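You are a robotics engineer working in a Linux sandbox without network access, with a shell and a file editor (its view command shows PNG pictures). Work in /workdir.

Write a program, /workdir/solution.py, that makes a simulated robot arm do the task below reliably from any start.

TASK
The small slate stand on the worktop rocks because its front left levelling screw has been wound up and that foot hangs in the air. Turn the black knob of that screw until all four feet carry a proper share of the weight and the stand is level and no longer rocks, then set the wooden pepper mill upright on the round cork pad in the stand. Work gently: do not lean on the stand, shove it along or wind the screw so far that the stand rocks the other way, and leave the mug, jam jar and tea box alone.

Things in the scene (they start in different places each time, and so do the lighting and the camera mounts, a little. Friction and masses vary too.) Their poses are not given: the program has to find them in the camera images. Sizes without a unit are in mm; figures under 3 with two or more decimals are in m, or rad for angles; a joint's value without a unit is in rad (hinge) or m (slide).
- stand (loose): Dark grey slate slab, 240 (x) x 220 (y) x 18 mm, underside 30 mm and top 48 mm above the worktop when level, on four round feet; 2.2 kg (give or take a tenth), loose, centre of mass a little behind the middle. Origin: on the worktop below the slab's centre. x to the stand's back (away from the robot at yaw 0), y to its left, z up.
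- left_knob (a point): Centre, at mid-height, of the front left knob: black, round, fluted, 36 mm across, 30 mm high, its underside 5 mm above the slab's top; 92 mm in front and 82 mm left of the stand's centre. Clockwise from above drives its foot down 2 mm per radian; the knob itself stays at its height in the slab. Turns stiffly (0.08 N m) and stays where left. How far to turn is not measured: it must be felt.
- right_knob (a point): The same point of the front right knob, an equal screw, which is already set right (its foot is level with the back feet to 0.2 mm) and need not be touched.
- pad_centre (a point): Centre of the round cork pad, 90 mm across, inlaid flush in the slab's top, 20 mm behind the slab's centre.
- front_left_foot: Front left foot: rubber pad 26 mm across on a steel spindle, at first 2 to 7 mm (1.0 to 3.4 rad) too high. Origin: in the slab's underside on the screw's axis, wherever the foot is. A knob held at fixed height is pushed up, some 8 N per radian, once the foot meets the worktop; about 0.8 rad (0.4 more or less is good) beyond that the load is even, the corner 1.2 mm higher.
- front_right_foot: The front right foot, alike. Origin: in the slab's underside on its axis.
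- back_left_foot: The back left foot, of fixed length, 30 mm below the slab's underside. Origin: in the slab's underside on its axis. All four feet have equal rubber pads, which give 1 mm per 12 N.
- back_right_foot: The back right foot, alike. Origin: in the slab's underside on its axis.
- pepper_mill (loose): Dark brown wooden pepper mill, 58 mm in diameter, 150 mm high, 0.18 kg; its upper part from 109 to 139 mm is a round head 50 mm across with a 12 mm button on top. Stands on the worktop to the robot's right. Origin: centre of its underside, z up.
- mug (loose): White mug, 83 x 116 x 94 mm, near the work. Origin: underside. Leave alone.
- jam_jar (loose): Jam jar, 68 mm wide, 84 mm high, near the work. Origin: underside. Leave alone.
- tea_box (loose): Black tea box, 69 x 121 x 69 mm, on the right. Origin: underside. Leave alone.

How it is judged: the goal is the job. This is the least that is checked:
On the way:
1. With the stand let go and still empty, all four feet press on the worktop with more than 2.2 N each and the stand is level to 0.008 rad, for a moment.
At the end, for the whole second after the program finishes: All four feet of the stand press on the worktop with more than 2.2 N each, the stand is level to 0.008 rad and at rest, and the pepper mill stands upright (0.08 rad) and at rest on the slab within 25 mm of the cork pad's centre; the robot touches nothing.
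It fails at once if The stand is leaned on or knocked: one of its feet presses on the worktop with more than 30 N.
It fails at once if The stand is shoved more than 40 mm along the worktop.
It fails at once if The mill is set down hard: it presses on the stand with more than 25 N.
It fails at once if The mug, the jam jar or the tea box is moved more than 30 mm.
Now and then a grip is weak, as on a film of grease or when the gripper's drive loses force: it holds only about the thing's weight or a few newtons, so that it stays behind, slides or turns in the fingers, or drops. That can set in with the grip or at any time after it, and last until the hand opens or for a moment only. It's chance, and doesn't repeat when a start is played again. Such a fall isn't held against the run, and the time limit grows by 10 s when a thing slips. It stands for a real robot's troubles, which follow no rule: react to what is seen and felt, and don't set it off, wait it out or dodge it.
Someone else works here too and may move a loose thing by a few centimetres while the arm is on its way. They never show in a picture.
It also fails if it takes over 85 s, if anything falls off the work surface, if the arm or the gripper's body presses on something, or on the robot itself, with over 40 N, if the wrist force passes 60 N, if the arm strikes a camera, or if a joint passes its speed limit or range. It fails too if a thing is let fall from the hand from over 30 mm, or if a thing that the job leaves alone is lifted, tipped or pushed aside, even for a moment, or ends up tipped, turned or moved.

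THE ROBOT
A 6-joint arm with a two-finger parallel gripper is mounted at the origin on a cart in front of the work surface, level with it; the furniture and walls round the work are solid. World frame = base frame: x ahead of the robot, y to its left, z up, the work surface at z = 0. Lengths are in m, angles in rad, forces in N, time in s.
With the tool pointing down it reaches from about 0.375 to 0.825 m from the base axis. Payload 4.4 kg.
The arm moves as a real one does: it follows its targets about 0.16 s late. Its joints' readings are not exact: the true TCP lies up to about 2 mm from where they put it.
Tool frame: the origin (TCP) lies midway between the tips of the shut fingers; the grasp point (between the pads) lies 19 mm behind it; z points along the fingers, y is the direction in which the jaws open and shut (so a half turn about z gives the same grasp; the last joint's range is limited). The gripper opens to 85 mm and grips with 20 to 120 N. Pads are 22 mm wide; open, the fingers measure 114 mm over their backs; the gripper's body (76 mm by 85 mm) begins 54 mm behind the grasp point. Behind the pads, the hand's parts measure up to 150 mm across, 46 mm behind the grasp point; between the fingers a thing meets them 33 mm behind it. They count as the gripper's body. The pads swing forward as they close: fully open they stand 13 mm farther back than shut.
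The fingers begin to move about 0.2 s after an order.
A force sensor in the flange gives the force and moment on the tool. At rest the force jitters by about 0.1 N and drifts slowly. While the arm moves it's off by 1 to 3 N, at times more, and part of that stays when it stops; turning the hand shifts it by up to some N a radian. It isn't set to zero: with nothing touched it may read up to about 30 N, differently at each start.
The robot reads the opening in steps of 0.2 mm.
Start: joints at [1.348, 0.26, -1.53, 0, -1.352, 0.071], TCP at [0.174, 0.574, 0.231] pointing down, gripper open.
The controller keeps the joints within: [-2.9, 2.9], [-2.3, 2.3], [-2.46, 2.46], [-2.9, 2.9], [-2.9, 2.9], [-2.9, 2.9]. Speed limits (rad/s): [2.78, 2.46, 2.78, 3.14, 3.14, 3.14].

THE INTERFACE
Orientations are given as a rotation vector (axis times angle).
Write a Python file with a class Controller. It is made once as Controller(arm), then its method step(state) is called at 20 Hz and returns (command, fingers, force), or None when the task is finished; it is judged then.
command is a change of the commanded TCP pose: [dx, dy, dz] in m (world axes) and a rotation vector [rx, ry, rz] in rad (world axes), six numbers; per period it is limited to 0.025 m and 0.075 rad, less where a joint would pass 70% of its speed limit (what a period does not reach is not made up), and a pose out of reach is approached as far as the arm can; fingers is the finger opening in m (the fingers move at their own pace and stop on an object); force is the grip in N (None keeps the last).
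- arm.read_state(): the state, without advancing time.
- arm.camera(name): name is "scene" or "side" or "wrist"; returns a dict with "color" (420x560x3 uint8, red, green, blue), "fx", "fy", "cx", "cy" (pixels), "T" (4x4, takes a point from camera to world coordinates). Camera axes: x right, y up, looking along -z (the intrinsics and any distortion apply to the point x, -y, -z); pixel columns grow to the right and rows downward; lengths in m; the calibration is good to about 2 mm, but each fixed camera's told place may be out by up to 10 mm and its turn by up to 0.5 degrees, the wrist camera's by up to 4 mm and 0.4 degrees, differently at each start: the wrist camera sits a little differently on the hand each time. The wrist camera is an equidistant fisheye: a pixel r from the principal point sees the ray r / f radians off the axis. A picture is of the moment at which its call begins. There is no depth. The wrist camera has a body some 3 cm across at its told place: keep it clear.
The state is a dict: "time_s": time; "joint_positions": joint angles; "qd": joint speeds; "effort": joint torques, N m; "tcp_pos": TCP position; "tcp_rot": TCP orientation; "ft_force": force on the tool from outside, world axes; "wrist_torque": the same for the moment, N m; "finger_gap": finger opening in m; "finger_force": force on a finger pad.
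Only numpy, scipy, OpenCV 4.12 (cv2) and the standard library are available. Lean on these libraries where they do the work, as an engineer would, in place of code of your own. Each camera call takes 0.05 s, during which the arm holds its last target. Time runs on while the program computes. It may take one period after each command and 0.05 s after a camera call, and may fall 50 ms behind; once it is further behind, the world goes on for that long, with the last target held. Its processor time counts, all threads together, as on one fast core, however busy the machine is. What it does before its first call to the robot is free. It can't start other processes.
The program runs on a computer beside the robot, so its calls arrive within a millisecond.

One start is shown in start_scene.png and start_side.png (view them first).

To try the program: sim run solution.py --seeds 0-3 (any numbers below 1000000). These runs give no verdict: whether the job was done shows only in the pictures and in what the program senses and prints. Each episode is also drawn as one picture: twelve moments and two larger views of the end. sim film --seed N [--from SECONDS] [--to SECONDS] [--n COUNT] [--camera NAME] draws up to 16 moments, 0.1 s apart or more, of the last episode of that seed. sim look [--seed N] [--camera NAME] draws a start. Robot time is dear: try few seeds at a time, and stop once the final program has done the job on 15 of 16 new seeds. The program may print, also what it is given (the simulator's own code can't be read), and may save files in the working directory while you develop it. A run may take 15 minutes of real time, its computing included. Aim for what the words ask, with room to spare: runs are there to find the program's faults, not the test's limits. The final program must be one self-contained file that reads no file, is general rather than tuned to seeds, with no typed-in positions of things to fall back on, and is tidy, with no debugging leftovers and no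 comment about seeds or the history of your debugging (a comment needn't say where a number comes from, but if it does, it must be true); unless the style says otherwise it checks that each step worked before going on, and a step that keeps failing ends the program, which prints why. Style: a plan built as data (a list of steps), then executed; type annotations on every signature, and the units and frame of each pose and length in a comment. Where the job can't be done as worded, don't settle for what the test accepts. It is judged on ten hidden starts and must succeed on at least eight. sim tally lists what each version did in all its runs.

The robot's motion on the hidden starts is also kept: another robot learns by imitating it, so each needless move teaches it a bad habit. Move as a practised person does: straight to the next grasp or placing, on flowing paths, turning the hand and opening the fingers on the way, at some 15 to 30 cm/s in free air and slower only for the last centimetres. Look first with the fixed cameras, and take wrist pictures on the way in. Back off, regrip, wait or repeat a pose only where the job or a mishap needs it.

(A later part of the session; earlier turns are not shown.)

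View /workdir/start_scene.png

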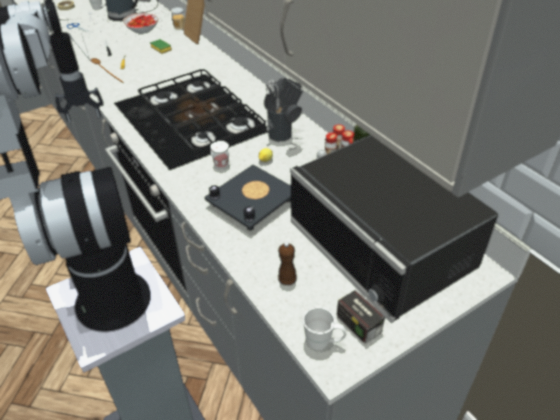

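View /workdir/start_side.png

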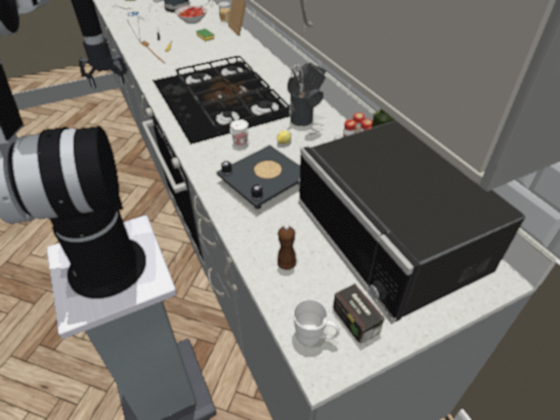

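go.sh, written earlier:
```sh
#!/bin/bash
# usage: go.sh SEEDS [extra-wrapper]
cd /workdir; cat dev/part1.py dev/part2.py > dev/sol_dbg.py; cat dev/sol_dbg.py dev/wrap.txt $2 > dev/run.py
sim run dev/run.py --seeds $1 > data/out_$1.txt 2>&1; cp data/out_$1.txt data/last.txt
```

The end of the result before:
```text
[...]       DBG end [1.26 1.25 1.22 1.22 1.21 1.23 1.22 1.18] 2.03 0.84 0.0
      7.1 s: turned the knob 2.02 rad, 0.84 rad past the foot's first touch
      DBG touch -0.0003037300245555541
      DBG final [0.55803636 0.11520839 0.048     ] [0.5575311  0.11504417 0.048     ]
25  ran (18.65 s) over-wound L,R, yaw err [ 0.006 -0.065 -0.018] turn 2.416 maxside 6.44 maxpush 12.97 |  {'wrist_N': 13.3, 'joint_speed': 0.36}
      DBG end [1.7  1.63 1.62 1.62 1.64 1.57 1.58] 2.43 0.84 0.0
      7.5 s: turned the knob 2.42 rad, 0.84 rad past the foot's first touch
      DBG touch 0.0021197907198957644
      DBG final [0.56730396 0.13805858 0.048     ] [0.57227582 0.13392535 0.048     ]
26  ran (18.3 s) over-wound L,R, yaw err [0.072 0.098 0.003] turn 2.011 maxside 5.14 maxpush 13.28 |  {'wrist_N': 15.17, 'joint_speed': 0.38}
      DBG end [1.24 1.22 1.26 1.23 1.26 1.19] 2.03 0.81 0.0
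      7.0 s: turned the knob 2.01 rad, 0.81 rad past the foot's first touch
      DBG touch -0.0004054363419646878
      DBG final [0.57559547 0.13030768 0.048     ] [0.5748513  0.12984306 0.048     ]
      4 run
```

```bash
cd /workdir && grep -E "^seed|carry|touch |final" data/last.txt | head -60; ls *.png | tail; ls -t | head
```

```text
seed 23: ran (17.9 s)
    DBG carry 11.65 [ 0.4903 -0.2371  0.1053] [  0.5  -0.4 -40. ] 0.048 20.9
    DBG carry 11.85 [ 0.486  -0.2354  0.1077] [  2.2  -1.1 -40. ] 0.048 20.9
    DBG carry 12.05 [ 0.4864 -0.2356  0.1329] [  2.6  -1.4 -40. ] 0.04704 41.3
    DBG carry 12.25 [ 0.49  -0.235  0.169] [  2.4  -1.4 -40. ] 0.04704 41.3
    DBG carry 12.45 [ 0.4945 -0.2053  0.1948] [  2.4  -1.3 -40. ] 0.04704 41.3
    DBG carry 12.65 [ 0.4948 -0.1557  0.2086] [  2.2  -1.4 -40. ] 0.04704 41.3
    DBG carry 12.85 [ 0.4941 -0.1053  0.2135] [  2.2  -1.4 -40. ] 0.04704 41.3
    DBG carry 13.05 [ 0.4955 -0.055   0.2158] [  2.3  -1.4 -40. ] 0.04704 41.3
    DBG carry 13.25 [ 0.4981 -0.0054  0.2159] [  2.2  -1.4 -40. ] 0.04704 41.3
    DBG carry 13.45 [0.5117 0.042  0.2168] [  2.2  -1.4 -40. ] 0.04704 41.3
    DBG carry 13.65 [0.5344 0.082  0.21  ] [  2.5  -1.4 -40. ] 0.04704 41.3
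    DBG carry 13.85 [0.5493 0.1031 0.1884] [  2.4  -1.4 -40. ] 0.04704 41.3
    DBG carry 14.05 [0.5537 0.1088 0.1733] [  2.5  -1.4 -40. ] 0.04704 41.3
    DBG carry 14.25 [0.557  0.1119 0.1686] [  2.5  -1.4 -40. ] 0.04704 41.3
    DBG carry 14.45 [0.5586 0.1133 0.1645] [  2.5  -1.4 -40. ] 0.04704 41.3
    DBG carry 14.65 [0.5596 0.1141 0.1624] [  2.5  -1.4 -40. ] 0.04704 41.3
    DBG carry 14.85 [0.5599 0.1144 0.1615] [  2.4  -1.4 -40. ] 0.04704 41.3
    DBG carry 15.05 [0.5575 0.1138 0.1583] [  2.5  -1.4 -40. ] 0.04704 41.3
    DBG carry 15.25 [0.5572 0.1138 0.1569] [  2.5  -1.4 -40. ] 0.04704 41.3
    DBG carry 15.45 [0.5575 0.1139 0.1558] [  2.5  -1.4 -40. ] 0.04704 41.3
    DBG touch 0.00206921618481172
    DBG final [0.55846476 0.12165062 0.048     ] [0.55722634 0.11379667 0.048     ]
seed 24: ran (18.7 s)
    DBG carry 12.2 [ 0.4606 -0.2997  0.1059] [  0.9  -0.1 -40. ] 0.04728 18.5
    DBG carry 12.4 [ 0.4577 -0.2981  0.1068] [  1.2  -0.1 -40. ] 0.04704 20.9
    DBG carry 12.6 [ 0.4556 -0.297   0.1291] [  1.1  -0.  -40. ] 0.04632 41.2
    DBG carry 12.8 [ 0.4601 -0.2976  0.1662] [  1.1   0.  -40. ] 0.04632 41.2
    DBG carry 13.0 [ 0.4652 -0.269   0.1923] [  1.   0. -40.] 0.04632 41.2
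    DBG carry 13.2 [ 0.4646 -0.219   0.2049] [  1.   0. -40.] 0.04632 41.2
    DBG carry 13.4 [ 0.4649 -0.1689  0.2112] [  1.   0. -40.] 0.04632 41.2
    DBG carry 13.6 [ 0.465  -0.1185  0.2135] [  1.   0. -40.] 0.04632 41.2
    DBG carry 13.8 [ 0.4677 -0.0683  0.2156] [  1.1   0.  -40. ] 0.04632 41.2
    DBG carry 14.0 [ 0.4717 -0.0187  0.2157] [  1.1   0.  -40. ] 0.04632 41.2
    DBG carry 14.2 [0.4839 0.0287 0.2164] [  1.1   0.  -40. ] 0.04632 41.2
    DBG carry 14.4 [0.5093 0.0701 0.2145] [  1.   0. -40.] 0.04632 41.2
    DBG carry 14.6 [0.5379 0.0999 0.1999] [  1.  -0. -40.] 0.04632 41.2
    DBG carry 14.8 [0.5495 0.111  0.1806] [  1.1   0.  -40. ] 0.04632 41.2
    DBG carry 15.0 [0.5558 0.1128 0.1711] [  1.2   0.  -40. ] 0.04632 41.2
    DBG carry 15.2 [0.5585 0.1145 0.1654] [  1.4  -0.  -40. ] 0.04632 41.2
    DBG carry 15.4 [0.5598 0.1156 0.1619] [  1.4  -0.1 -40. ] 0.04632 41.2
    DBG carry 15.6 [0.5593 0.1156 0.1592] [  1.1   0.  -40. ] 0.04632 41.2
    DBG carry 15.8 [0.5576 0.1152 0.1563] [  1.1   0.  -40. ] 0.04632 41.2
    DBG carry 16.0 [0.5577 0.1152 0.1552] [  1.1   0.  -40. ] 0.04632 41.2
    DBG carry 16.2 [0.5575 0.1152 0.154 ] [  1.1   0.  -40. ] 0.04632 41.2
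    DBG touch -0.0003037300245555541
    DBG final [0.55803636 0.11520839 0.048     ] [0.5575311  0.11504417 0.048     ]
seed 25: ran (18.65 s)
    DBG carry 12.15 [ 0.4765 -0.2034  0.1056] [  0.8   0.2 -40. ] 0.04704 18.8
    DBG carry 12.35 [ 0.4728 -0.2021  0.1071] [  1.3   0.2 -40. ] 0.0468 20.9
    DBG carry 12.55 [ 0.4711 -0.2015  0.1304] [  1.    0.2 -40. ] 0.04608 41.2
    DBG carry 12.75 [ 0.4756 -0.201   0.1679] [  1.2   0.2 -40. ] 0.04608 41.2
    DBG carry 12.95 [ 0.4794 -0.1708  0.1938] [  1.    0.2 -40. ] 0.04608 41.2
    DBG carry 13.15 [ 0.4824 -0.1218  0.2096] [  1.3   0.2 -40. ] 0.04608 41.2
    DBG carry 13.35 [ 0.4818 -0.0713  0.2138] [  1.4   0.2 -40. ] 0.04608 41.2
    DBG carry 13.55 [ 0.484  -0.0212  0.2155] [  1.3   0.1 -40. ] 0.04608 41.2
    DBG carry 13.75 [0.4906 0.0272 0.2164] [  1.1   0.2 -40. ] 0.04608 41.2
    DBG carry 13.95 [0.5128 0.072  0.2169] [  3.7  -1.  -40. ] 0.04584 41.9
    DBG carry 14.15 [0.5427 0.1078 0.2092] [  3.8  -1.  -40. ] 0.04584 41.9
    DBG carry 14.35 [0.5612 0.1267 0.1896] [  3.8  -1.  -40. ] 0.04584 41.8
start_scene.png
start_side.png
pics
data
dev
solution.py
start_scene.png
start_side.png
```

View /workdir/pics/o.png

```bash
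cd /workdir && cp data/last.txt data/G.txt; dev/go.sh 10-12 dev/x3.txt; grep -vE "DBG (g|carry|slip)" data/last.txt; python3 dev/ev.py data/last.txt | grep over-wound
```

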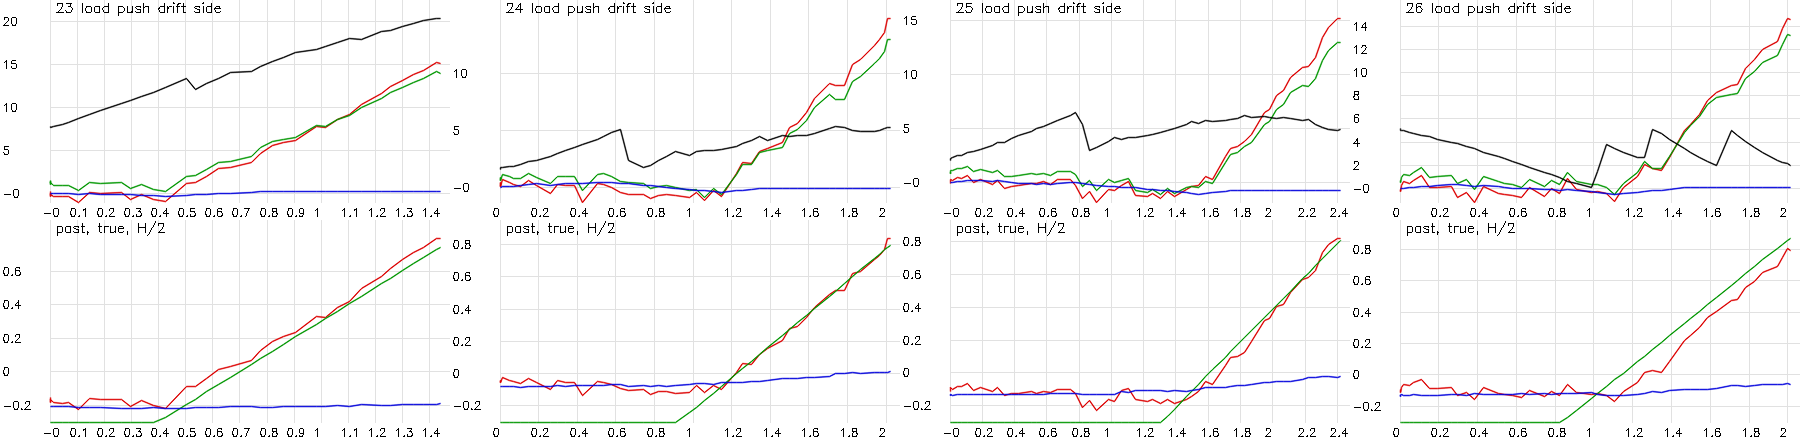

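```text
seed 10: ran (23.7 s)
  peaks (forces smoothed over 0.04 s; joint_speed as a share of its limit): {'wrist_N': 24.06, 'joint_speed': 0.38}
  printed:
    INJECT knob 5.3 [0.453 0.194 0.066]
    5.6 s: 'level the stand' failed: the knob slips in the fingers
    DBG end [0.65 0.6  0.61 0.63 0.62 0.64 0.61 0.59 0.56 0.55 0.58 0.58] 1.4 0.78 0.0
    8.8 s: turned the knob 1.39 rad, 0.78 rad past the foot's first touch
    INJECT mill 14.05 [ 0.438 -0.16   0.19 ]
    14.7 s: 'set the mill on the pad' failed: the mill slips in the fingers
    DBG touch 0.0004154168991750695
    DBG final [0.55731435 0.09803751 0.048     ] [0.55681313 0.0992737  0.048     ]
    22.4 s: the stand is level and the mill is on its pad
    LOG /workdir/data/r_1799217782474133501
seed 11: ran (21.55 s)
  peaks (forces smoothed over 0.04 s; joint_speed as a share of its limit): {'wrist_N': 16.18, 'joint_speed': 0.39}
  printed:
    INJECT knob 5.85 [0.462 0.231 0.066]
    6.2 s: 'level the stand' failed: the knob slips in the fingers
    DBG end [0.81 0.84 0.83] 1.64 0.81 0.0
    9.6 s: turned the knob 1.63 rad, 0.81 rad past the foot's first touch
    INJECT mill 16.2 [ 0.434 -0.125  0.212]
    16.9 s: 'set the mill on the pad' failed: the mill slips in the fingers
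    DBG touch 0.004398266446986238
    DBG final [0.54381736 0.11509123 0.048     ] [0.54611377 0.12125554 0.048     ]
    20.2 s: the stand is level and the mill is on its pad
    LOG /workdir/data/r_1799217782727076439
seed 12: stopped at 15.96 s: the force at the wrist passed 60 N (15.96 s)
  peaks (forces smoothed over 0.04 s; joint_speed as a share of its limit): {'wrist_N': 61.66, 'joint_speed': 0.39}
  printed:
    INJECT knob 5.15 [0.458 0.275 0.066]
    5.4 s: 'level the stand' failed: the knob slips in the fingers
    DBG end [0.5  0.5  0.52 0.5  0.49 0.47 0.47] 1.3 0.81 0.0
    8.4 s: turned the knob 1.28 rad, 0.81 rad past the foot's first touch
    INJECT mill 14.45 [ 0.479 -0.223  0.197]
    15.1 s: 'set the mill on the pad' failed: the mill slips in the fingers
    DBG touch 0.023557655227851998
seed 10 drawn, picture: /workdir/pics/film_50_10.png
seed 11 drawn, picture: /workdir/pics/film_50_11.png
seed 12 drawn, picture: /workdir/pics/film_50_12.png
3 run
10  ran (23.7 s) over-wound L,R, yaw err [ 0.587 -0.069  0.013] turn 1.392 maxside 7.42 maxpush 24.87 |  {'wrist_N': 24.06, 'joint_speed': 0.38}
11  ran (21.55 s) over-wound L,R, yaw err [0.046 0.089 0.012] turn 1.627 maxside 14.92 maxpush 2.37 |  {'wrist_N': 16.18, 'joint_speed': 0.39}
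```

```bash
cd /workdir && cp data/last.txt data/H.txt; awk '/^seed 10:/,/^seed 11:/' data/H.txt | grep -vE "carry" | head -120; awk '/^seed 12:/,0' data/H.txt | grep -E "carry|INJ|fail|touch" | tail -20
```

```bash
cd /workdir && sim film --seed 12 --from 14.4 --to 16 --n 12 --camera side
```

```text
seed 10: ran (23.7 s)
  peaks (forces smoothed over 0.04 s; joint_speed as a share of its limit): {'wrist_N': 24.06, 'joint_speed': 0.38}
  printed:
    DBG g 4.10 0.000 0.12 -0.084 0.83 0.00 1.80 -0.23
    DBG g 4.15 0.000 0.38 -0.069 1.05 0.00 1.78 -0.23
    DBG g 4.20 -0.000 0.12 -0.083 0.82 0.00 1.81 -0.22
    DBG g 4.25 0.002 0.07 -0.090 0.81 0.00 1.95 -0.23
    DBG slip 0.01 0.002 [ 0.   -0.01 -0.  ]
    DBG g 4.30 0.014 0.37 -0.072 1.07 0.02 2.06 -0.23
    DBG g 4.40 0.047 0.21 -0.077 0.92 0.07 2.46 -0.22
    DBG g 4.45 0.069 -0.07 -0.091 0.70 0.04 2.67 -0.22
    DBG g 4.50 0.107 0.04 -0.087 0.79 0.08 3.11 -0.22
    DBG g 4.55 0.148 0.10 -0.083 0.88 0.14 3.64 -0.22
    DBG slip 0.19 0.002 [ 0.02  0.05 -0.  ]
    DBG g 4.60 0.189 -0.65 -0.123 0.26 0.08 4.08 -0.21
    DBG g 4.70 0.264 -0.68 -0.127 0.19 -0.03 5.16 -0.21
    DBG g 4.75 0.297 -0.15 -0.100 0.57 -0.08 5.68 -0.21
    DBG g 4.80 0.340 0.42 -0.071 1.05 -0.02 6.32 -0.21
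    DBG g 4.85 0.384 0.36 -0.075 1.07 0.05 6.87 -0.20
    DBG slip 0.43 0.0 [ 0.   0.1 -0. ]
    DBG g 4.90 0.427 -0.50 -0.121 0.36 -0.01 4.33 -0.21
    DBG g 5.00 0.504 -0.09 -0.100 0.66 -0.11 4.25 -0.20
    DBG g 5.05 0.536 -0.46 -0.132 0.33 -0.16 4.82 -0.22
    DBG g 5.10 0.580 -0.78 -0.149 -0.00 -0.22 5.60 -0.21
    DBG g 5.15 0.624 -0.49 -0.137 0.22 -0.29 6.33 -0.21
    DBG slip 0.67 0.0 [-0.02  0.2  -0.  ]
    DBG g 5.20 0.667 -0.46 -0.135 0.18 -0.35 7.03 -0.20
    DBG g 5.30 0.744 -0.11 -0.086 0.18 -0.47 6.15 -0.17
    INJECT knob 5.3 [0.453 0.194 0.066]
    DBG g 5.35 0.777 -0.77 -0.127 -0.47 -0.51 6.56 -0.17
    DBG g 5.40 0.821 -0.39 -0.107 -0.17 -0.58 7.02 -0.16
    DBG g 5.45 0.864 -0.18 -0.103 0.00 -0.65 7.42 -0.17
    DBG slip 0.91 -0.0 [ 0.02  0.26 -0.  ]
    DBG g 5.50 0.907 1.08 -0.034 1.06 -0.58 6.65 -0.17
    5.6 s: 'level the stand' failed: the knob slips in the fingers
    DBG g 6.60 0.000 -0.04 -0.614 4.85 0.00 2.86 -1.40
    DBG g 6.65 -0.000 -0.45 -0.639 4.50 -0.00 2.82 -1.40
    DBG g 6.70 0.001 0.00 -0.612 4.90 0.00 2.91 -1.40
    DBG g 6.75 0.006 0.04 -0.611 4.94 0.01 2.90 -1.40
    DBG slip 0.02 0.0 [ 0.01 -0.01 -0.  ]
    DBG g 6.80 0.016 -0.08 -0.615 4.83 -0.01 3.00 -1.40
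    DBG g 6.90 0.050 0.67 -0.571 5.45 0.04 2.92 -1.39
    DBG g 6.95 0.072 1.18 -0.541 5.95 0.08 3.04 -1.39
    DBG g 7.00 0.110 1.45 -0.528 6.23 0.13 3.13 -1.40
    DBG g 7.05 0.150 2.22 -0.478 6.91 0.19 3.17 -1.39
    DBG slip 0.19 -0.001 [0.01 0.01 0.  ]
    DBG g 7.10 0.191 2.30 -0.473 7.05 0.26 3.29 -1.39
    DBG g 7.20 0.267 3.39 -0.406 8.03 0.37 3.49 -1.37
    DBG g 7.25 0.299 4.35 -0.354 9.00 0.42 3.54 -1.38
    DBG g 7.30 0.343 5.10 -0.306 9.67 0.42 3.62 -1.37
    DBG g 7.35 0.387 6.73 -0.211 11.07 0.42 3.81 -1.36
    DBG slip 0.43 -0.0 [0.01 0.08 0.  ]
    DBG g 7.40 0.430 7.33 -0.175 11.59 0.42 3.91 -1.36
    DBG g 7.50 0.507 8.76 -0.095 12.86 0.42 4.26 -1.36
    DBG g 7.55 0.539 9.07 -0.073 13.10 0.42 4.41 -1.35
    DBG g 7.60 0.583 9.94 -0.024 13.86 0.42 4.58 -1.34
    DBG g 7.65 0.627 10.39 -0.004 14.30 0.42 4.73 -1.35
    DBG slip 0.67 0.0 [0.02 0.11 0.  ]
    DBG g 7.70 0.670 11.50 0.069 15.20 0.42 4.99 -1.33
    DBG g 7.80 0.747 12.50 0.126 16.08 0.42 5.25 -1.32
    DBG g 7.85 0.780 13.37 0.170 16.88 0.42 5.55 -1.33
    DBG g 7.90 0.824 13.53 0.184 16.98 0.42 5.67 -1.32
    DBG g 7.95 0.867 15.17 0.278 18.42 0.42 5.87 -1.32
    DBG slip 0.91 -0.001 [0.05 0.15 0.01]
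    DBG g 8.00 0.910 15.60 0.302 18.81 0.42 6.07 -1.31
    DBG g 8.10 0.987 16.41 0.388 19.19 0.42 5.05 -1.28
    DBG g 8.15 1.020 17.16 0.433 19.84 0.42 4.94 -1.27
    DBG g 8.20 1.064 18.22 0.493 20.77 0.42 5.02 -1.27
    DBG g 8.25 1.108 19.32 0.553 21.76 0.42 4.96 -1.27
    DBG slip 1.15 -0.002 [0.02 0.06 0.01]
    DBG g 8.30 1.151 20.65 0.633 22.89 0.42 4.99 -1.26
    DBG g 8.40 1.228 21.51 0.678 23.67 0.42 5.16 -1.25
    DBG g 8.45 1.260 21.52 0.678 23.70 0.42 5.24 -1.25
    DBG g 8.50 1.302 22.44 0.727 24.52 0.42 5.26 -1.26
    DBG g 8.55 1.338 21.78 0.697 23.87 0.42 3.62 -1.24
    DBG slip 1.37 -0.003 [-0.15  0.01  0.01]
    DBG g 8.60 1.365 23.06 0.787 24.87 0.42 2.72 -1.22
    DBG g 8.70 1.392 22.81 0.769 24.67 0.42 2.78 -1.22
    DBG end [0.65 0.6  0.61 0.63 0.62 0.64 0.61 0.59 0.56 0.55 0.58 0.58] 1.4 0.78 0.0
    8.8 s: turned the knob 1.39 rad, 0.78 rad past the foot's first touch
    INJECT mill 14.05 [ 0.438 -0.16   0.19 ]
    14.7 s: 'set the mill on the pad' failed: the mill slips in the fingers
    DBG touch 0.0004154168991750695
    DBG final [0.55731435 0.09803751 0.048     ] [0.55681313 0.0992737  0.048     ]
    22.4 s: the stand is level and the mill is on its pad
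    LOG /workdir/data/r_1799217782474133501
seed 11: ran (21.55 s)
    INJECT knob 5.15 [0.458 0.275 0.066]
    5.4 s: 'level the stand' failed: the knob slips in the fingers
    8.4 s: turned the knob 1.28 rad, 0.81 rad past the foot's first touch
    DBG carry 13.55 [ 0.4749 -0.281   0.1054] [  0.8   0.1 -40. ] 0.04752 18.4
    DBG carry 13.75 [ 0.4716 -0.2794  0.1071] [  1.3   0.2 -40. ] 0.04752 21.0
    DBG carry 13.95 [ 0.4703 -0.2788  0.1309] [  1.1   0.1 -40. ] 0.046560000000000004 41.3
    DBG carry 14.15 [ 0.4749 -0.2792  0.1668] [  0.9   0.2 -40. ] 0.046560000000000004 41.3
    DBG carry 14.35 [ 0.4795 -0.25    0.1907] [  0.9   0.2 -40. ] 0.046560000000000004 41.3
    INJECT mill 14.45 [ 0.479 -0.223  0.197]
    DBG carry 14.55 [ 0.4788 -0.1999  0.2029] [  0.8   0.1 -40. ] 0.046560000000000004 41.4
    DBG carry 14.75 [ 0.4791 -0.1498  0.2096] [  0.8   0.2 -40. ] 0.04752 20.7
    DBG carry 14.95 [ 0.4789 -0.0995  0.2121] [  1.1   0.1 -40. ] 0.047760000000000004 13.0
    15.1 s: 'set the mill on the pad' failed: the mill slips in the fingers
    DBG carry 15.15 [ 0.4799 -0.0494  0.214 ] [  1.2   0.2 -40. ] 0.04824 7.0
    DBG carry 15.35 [ 0.4807 -0.0094  0.2111] [  1.    0.3 -40. ] 0.04872 3.6
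    DBG carry 15.55 [0.483  0.0146 0.1822] [  1.1   0.2 -40. ] 0.04872 2.3
    DBG carry 15.75 [0.4792 0.0217 0.1441] [  2.4  -0.1 -40. ] 0.048960000000000004 1.6
    DBG touch 0.023557655227851998
```

```text
picture: /workdir/pics/part_4_12.png
```

View /workdir/pics/part_4_12.png

```bash
cd /workdir && python3 - <<'E'
import glob,pickle,numpy as np
np.set_printoptions(precision=3,suppress=True,linewidth=200)
fs=sorted(glob.glob('data/r_*.log'))[-3:]
for f in fs:
    L=pickle.load(open(f,'rb')); print(f,len(L),L[-1]['time_s'])
L=pickle.load(open('data/r_1799217782474133501.log','rb'))
F0=L[0]['ft_force']
for s in L:
    if 5.3<s['time_s']<6.8: print(round(s['time_s'],2),np.round(s['tcp_pos']*1000,2),round(s['joint_positions'][5],3),np.round(s['ft_force']-F0,1),round(s['finger_gap']*1000,1),round(s['finger_force'],1),s['cmd'][1],s['target'].round(4))
for f in fs:
  L=pickle.load(open(f,'rb'))
  if L[-1]['time_s']<16.5:
    F0=L[0]['ft_force']
    for s in L[-25:]: print(round(s['time_s'],2),np.round(s['tcp_pos']*1000,1),np.round(s['ft_force']-F0,1),round(s['finger_gap']*1000,1),round(s['finger_force'],1),s['cmd'][1],s['target'].round(4))
E
```

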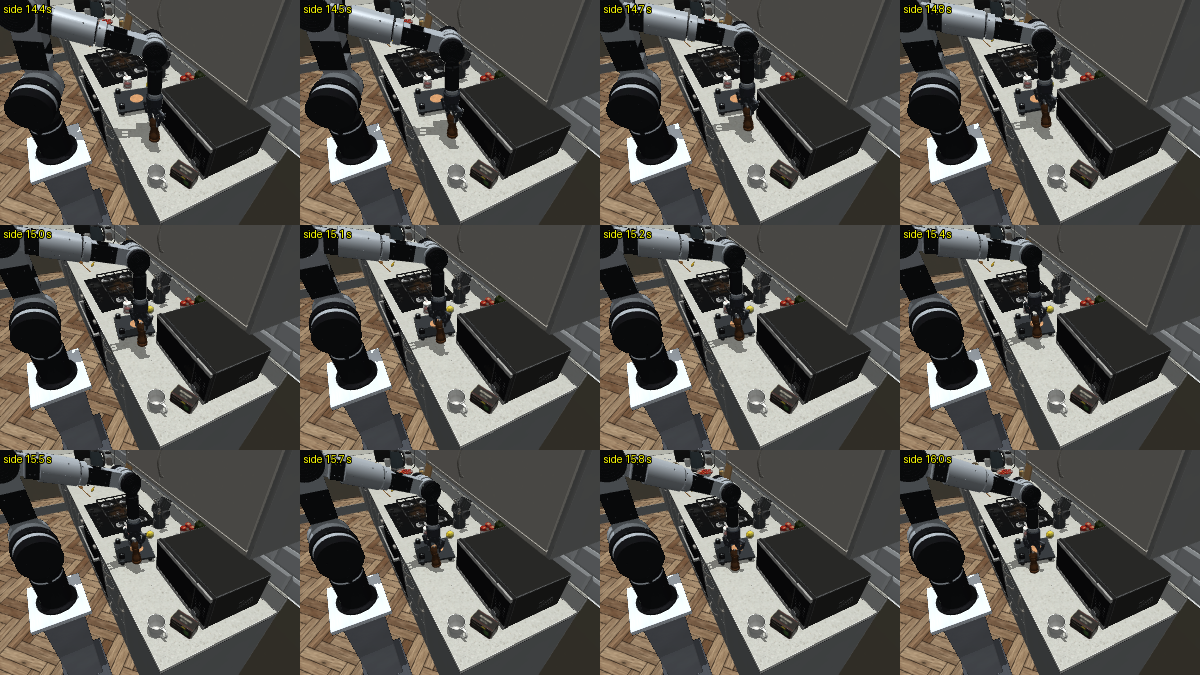

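```text
data/r_1799217782424352195.log 260 15.35
data/r_1799217782474133501.log 369 22.35
data/r_1799217782727076439.log 339 20.2
5.35 [453.1  194.18  66.32] -0.844 [ 5.5  2.8 -0.3] 35.0 22.4 0.0 [ 0.453  0.194  0.066  1.17  -0.008 -0.006]
5.4 [453.12 194.18  66.32] -0.801 [ 6.8  2.6 -0.2] 35.0 22.4 0.0 [ 0.453  0.194  0.066  1.13  -0.008 -0.006]
5.45 [453.11 194.17  66.31] -0.757 [ 6.9  2.1 -0.3] 35.0 22.4 0.0 [ 0.453  0.194  0.066  1.09  -0.008 -0.006]
5.5 [453.17 194.21  66.32] -0.714 [6.5 1.9 0.6] 35.0 22.5 0.0 [ 0.453  0.194  0.066  1.01  -0.008 -0.006]
5.6 [453.35 194.3   66.32] -0.637 [6.7 2.  0. ] 35.8 2.8 0.062 [ 0.453  0.194  0.066  1.01  -0.008 -0.006]
5.65 [453.34 194.3   66.32] -0.604 [6.1 1.5 0.1] 36.0 2.6 0.062 [ 0.453  0.194  0.066  1.01  -0.008 -0.006]
5.7 [453.34 194.29  66.32] -0.566 [5.8 1.3 0.1] 36.2 2.3 0.062 [ 0.453  0.194  0.066  1.01  -0.008 -0.006]
5.75 [453.33 194.29  66.31] -0.542 [6.  1.1 0.1] 36.2 2.4 0.062 [ 0.453  0.194  0.066  1.01  -0.008 -0.006]
5.8 [453.33 194.29  66.32] -0.526 [4.9 0.8 0.2] 36.2 2.1 0.062 [ 0.453  0.194  0.066  1.01  -0.008 -0.006]
5.85 [453.25 194.27  66.29] -0.517 [0.3 0.7 0.1] 42.2 0.0 0.062 [ 0.453  0.194  0.066  1.01  -0.008 -0.006]
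5.9 [453.25 194.27  66.28] -0.512 [0.3 1.2 0. ] 49.4 0.0 0.056 [ 0.453  0.194  0.066  1.01  -0.008 -0.006]
6.0 [453.22 194.25  66.26] -0.508 [0.5 1.2 0.2] 61.7 0.0 0.056 [ 0.453  0.194  0.066  1.01  -0.008 -0.006]
6.05 [452.94 194.1   66.05] -0.507 [ 0.5  1.  -0.1] 61.9 0.0 0.044 [ 0.453  0.194  0.066  1.01  -0.008 -0.006]
6.1 [452.7  193.97  65.86] -0.506 [-0.1  0.6 -0.2] 61.9 0.0 0.044 [ 0.453  0.194  0.066  1.01  -0.008 -0.006]
6.15 [452.65 193.94  65.83] -0.506 [0.3 0.6 0.1] 61.9 0.0 0.0 [ 0.453  0.194  0.066  1.01  -0.008 -0.006]
6.2 [452.64 193.94  65.82] -0.506 [ 0.2  0.7 -0.1] 56.9 0.0 0.0 [ 0.453  0.194  0.066  1.01  -0.008 -0.006]
6.25 [452.65 193.95  65.84] -0.506 [ 0.4  1.1 -0.2] 55.9 0.0 0.0 [ 0.453  0.194  0.066  1.01  -0.008 -0.006]
6.3 [452.65 193.94  65.83] -0.506 [ 0.1  1.  -0.3] 50.2 0.0 0.0 [ 0.453  0.194  0.066  1.01  -0.008 -0.006]
6.35 [452.65 193.93  65.82] -0.506 [ 0.2  1.  -0.1] 44.4 0.0 0.0 [ 0.453  0.194  0.066  1.01  -0.008 -0.006]
6.4 [452.64 193.94  65.83] -0.506 [ 0.3  1.1 -0.2] 38.2 0.0 0.0 [ 0.453  0.194  0.066  1.01  -0.008 -0.006]
6.45 [452.92 193.66  65.93] -0.506 [4.3 0.7 4.5] 35.0 22.5 0.0 [ 0.453  0.194  0.066  1.01  -0.008 -0.006]
6.5 [452.94 193.59  65.92] -0.506 [3.3 1.6 4.6] 35.0 22.5 0.0 [ 0.453  0.194  0.066  1.01  -0.008 -0.006]
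6.6 [452.95 193.57  65.93] -0.506 [3.1 2.2 4.7] 35.0 22.5 0.0 [ 0.453  0.194  0.066  1.003 -0.008 -0.006]
6.65 [452.95 193.57  65.92] -0.506 [2.8 2.2 4.4] 35.0 22.5 0.0 [ 0.453  0.194  0.066  0.988 -0.008 -0.006]
6.7 [452.96 193.57  65.93] -0.504 [3.1 2.3 4.7] 35.0 22.5 0.0 [ 0.453  0.194  0.066  0.965 -0.008 -0.006]
6.75 [452.95 193.57  65.93] -0.5 [3.2 2.7 4.7] 35.0 22.5 0.0 [ 0.453  0.194  0.066  0.935 -0.008 -0.006]
13.75 [ 471.6 -279.4  107.1] [ 4.2 -1.5 -2.5] 47.5 21.0 0.0 [ 0.475 -0.281  0.149 -3.017  0.     0.   ]
13.85 [ 468.8 -278.   114.8] [ 2.1 -1.3 -2.6] 46.6 41.3 0.0 [ 0.475 -0.281  0.155 -3.01   0.     0.   ]
13.9 [ 469.7 -278.5  121.6] [ 3.2 -1.4 -3.1] 46.6 41.3 0.0 [ 0.475 -0.28   0.161 -3.002  0.     0.   ]
13.95 [ 470.3 -278.8  130.9] [ 2.7 -1.1 -2.7] 46.6 41.3 0.0 [ 0.475 -0.271  0.173 -2.978  0.     0.   ]
14.05 [ 474.1 -280.6  151.4] [ 4.2 -1.5 -0.8] 46.6 41.4 0.0 [ 0.475 -0.263  0.179 -2.961  0.     0.   ]
14.1 [ 475.4 -281.2  159.9] [ 4.9 -1.8 -1. ] 46.6 41.3 0.0 [ 0.475 -0.253  0.183 -2.939  0.     0.   ]
14.15 [ 474.9 -279.2  166.8] [ 4.  -2.4 -2.1] 46.6 41.3 0.0 [ 0.475 -0.23   0.191 -2.892  0.     0.   ]
14.25 [ 476.7 -267.9  180.2] [ 4.  -2.1 -1.7] 46.6 41.4 0.0 [ 0.475 -0.217  0.194 -2.868  0.     0.   ]
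14.3 [ 478.7 -260.6  186.2] [ 3.6 -3.6 -1.4] 46.6 41.3 0.0 [ 0.475 -0.205  0.196 -2.845  0.     0.   ]
14.35 [ 479.5 -250.   190.7] [ 3.6 -3.9 -1.7] 46.6 41.3 0.0 [ 0.475 -0.18   0.2   -2.797  0.     0.   ]
14.45 [ 479.1 -223.3  197.4] [ 3.7  0.5 -3. ] 46.6 41.4 0.0 [ 0.475 -0.168  0.201 -2.773  0.     0.   ]
14.5 [ 478.8 -211.9  200.3] [ 2.9 -1.1 -2.3] 46.6 41.4 0.0 [ 0.475 -0.156  0.203 -2.75   0.     0.   ]
14.55 [ 478.8 -199.9  202.9] [ 4.1 -2.2 -3. ] 46.6 41.4 0.0 [ 0.475 -0.131  0.204 -2.702  0.     0.   ]
14.65 [ 479.  -173.1  207. ] [ 3.4  1.7 -2.3] 46.6 41.4 0.0 [ 0.475 -0.118  0.205 -2.679  0.     0.   ]
14.7 [ 479.  -161.8  208.5] [ 3.5 -1.2 -2.5] 47.3 23.7 0.0 [ 0.475 -0.106  0.206 -2.655  0.     0.   ]
14.75 [ 479.1 -149.8  209.6] [ 3.7 -1.7 -2.3] 47.5 20.7 0.0 [ 0.475 -0.081  0.207 -2.607  0.     0.   ]
14.85 [ 479.  -122.9  210.9] [ 3.2  0.3 -1.8] 47.5 18.0 0.0 [ 0.475 -0.068  0.207 -2.584  0.     0.   ]
14.9 [ 478.9 -111.5  211.5] [ 3.  -1.2 -1.4] 47.8 15.4 0.0 [ 0.476 -0.056  0.208 -2.56   0.     0.   ]
14.95 [478.9 -99.5 212.1] [ 3.8 -2.7 -2.2] 47.8 13.0 0.0 [ 0.477 -0.031  0.209 -2.513  0.     0.   ]
15.05 [479.2 -72.5 213. ] [ 2.9 -0.1 -2.9] 48.0 10.8 0.0 [ 0.477 -0.022  0.208 -2.511  0.     0.   ]
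15.1 [479.4 -61.2 213.5] [ 3.6 -1.1 -2.5] 48.2 8.8 0.0 [ 0.478 -0.014  0.206 -2.506  0.     0.   ]
15.15 [479.9 -49.4 214. ] [ 2.6 -0.6 -1.9] 48.2 7.0 0.0 [ 0.478  0.001  0.196 -2.494  0.     0.   ]
15.25 [480.8 -26.  213.8] [ 3.9  0.8 -2.6] 48.5 5.5 0.0 [ 0.479  0.007  0.188 -2.487  0.     0.   ]
15.3 [480.4 -17.4 213. ] [ 4.8 -0.8 -1.9] 48.5 4.4 0.0 [ 0.479  0.012  0.177 -2.479  0.     0.   ]
15.35 [480.7  -9.4 211.1] [ 3.4 -1.5 -1. ] 48.7 3.6 0.0 [ 0.479  0.018  0.159 -2.466  0.     0.   ]
```

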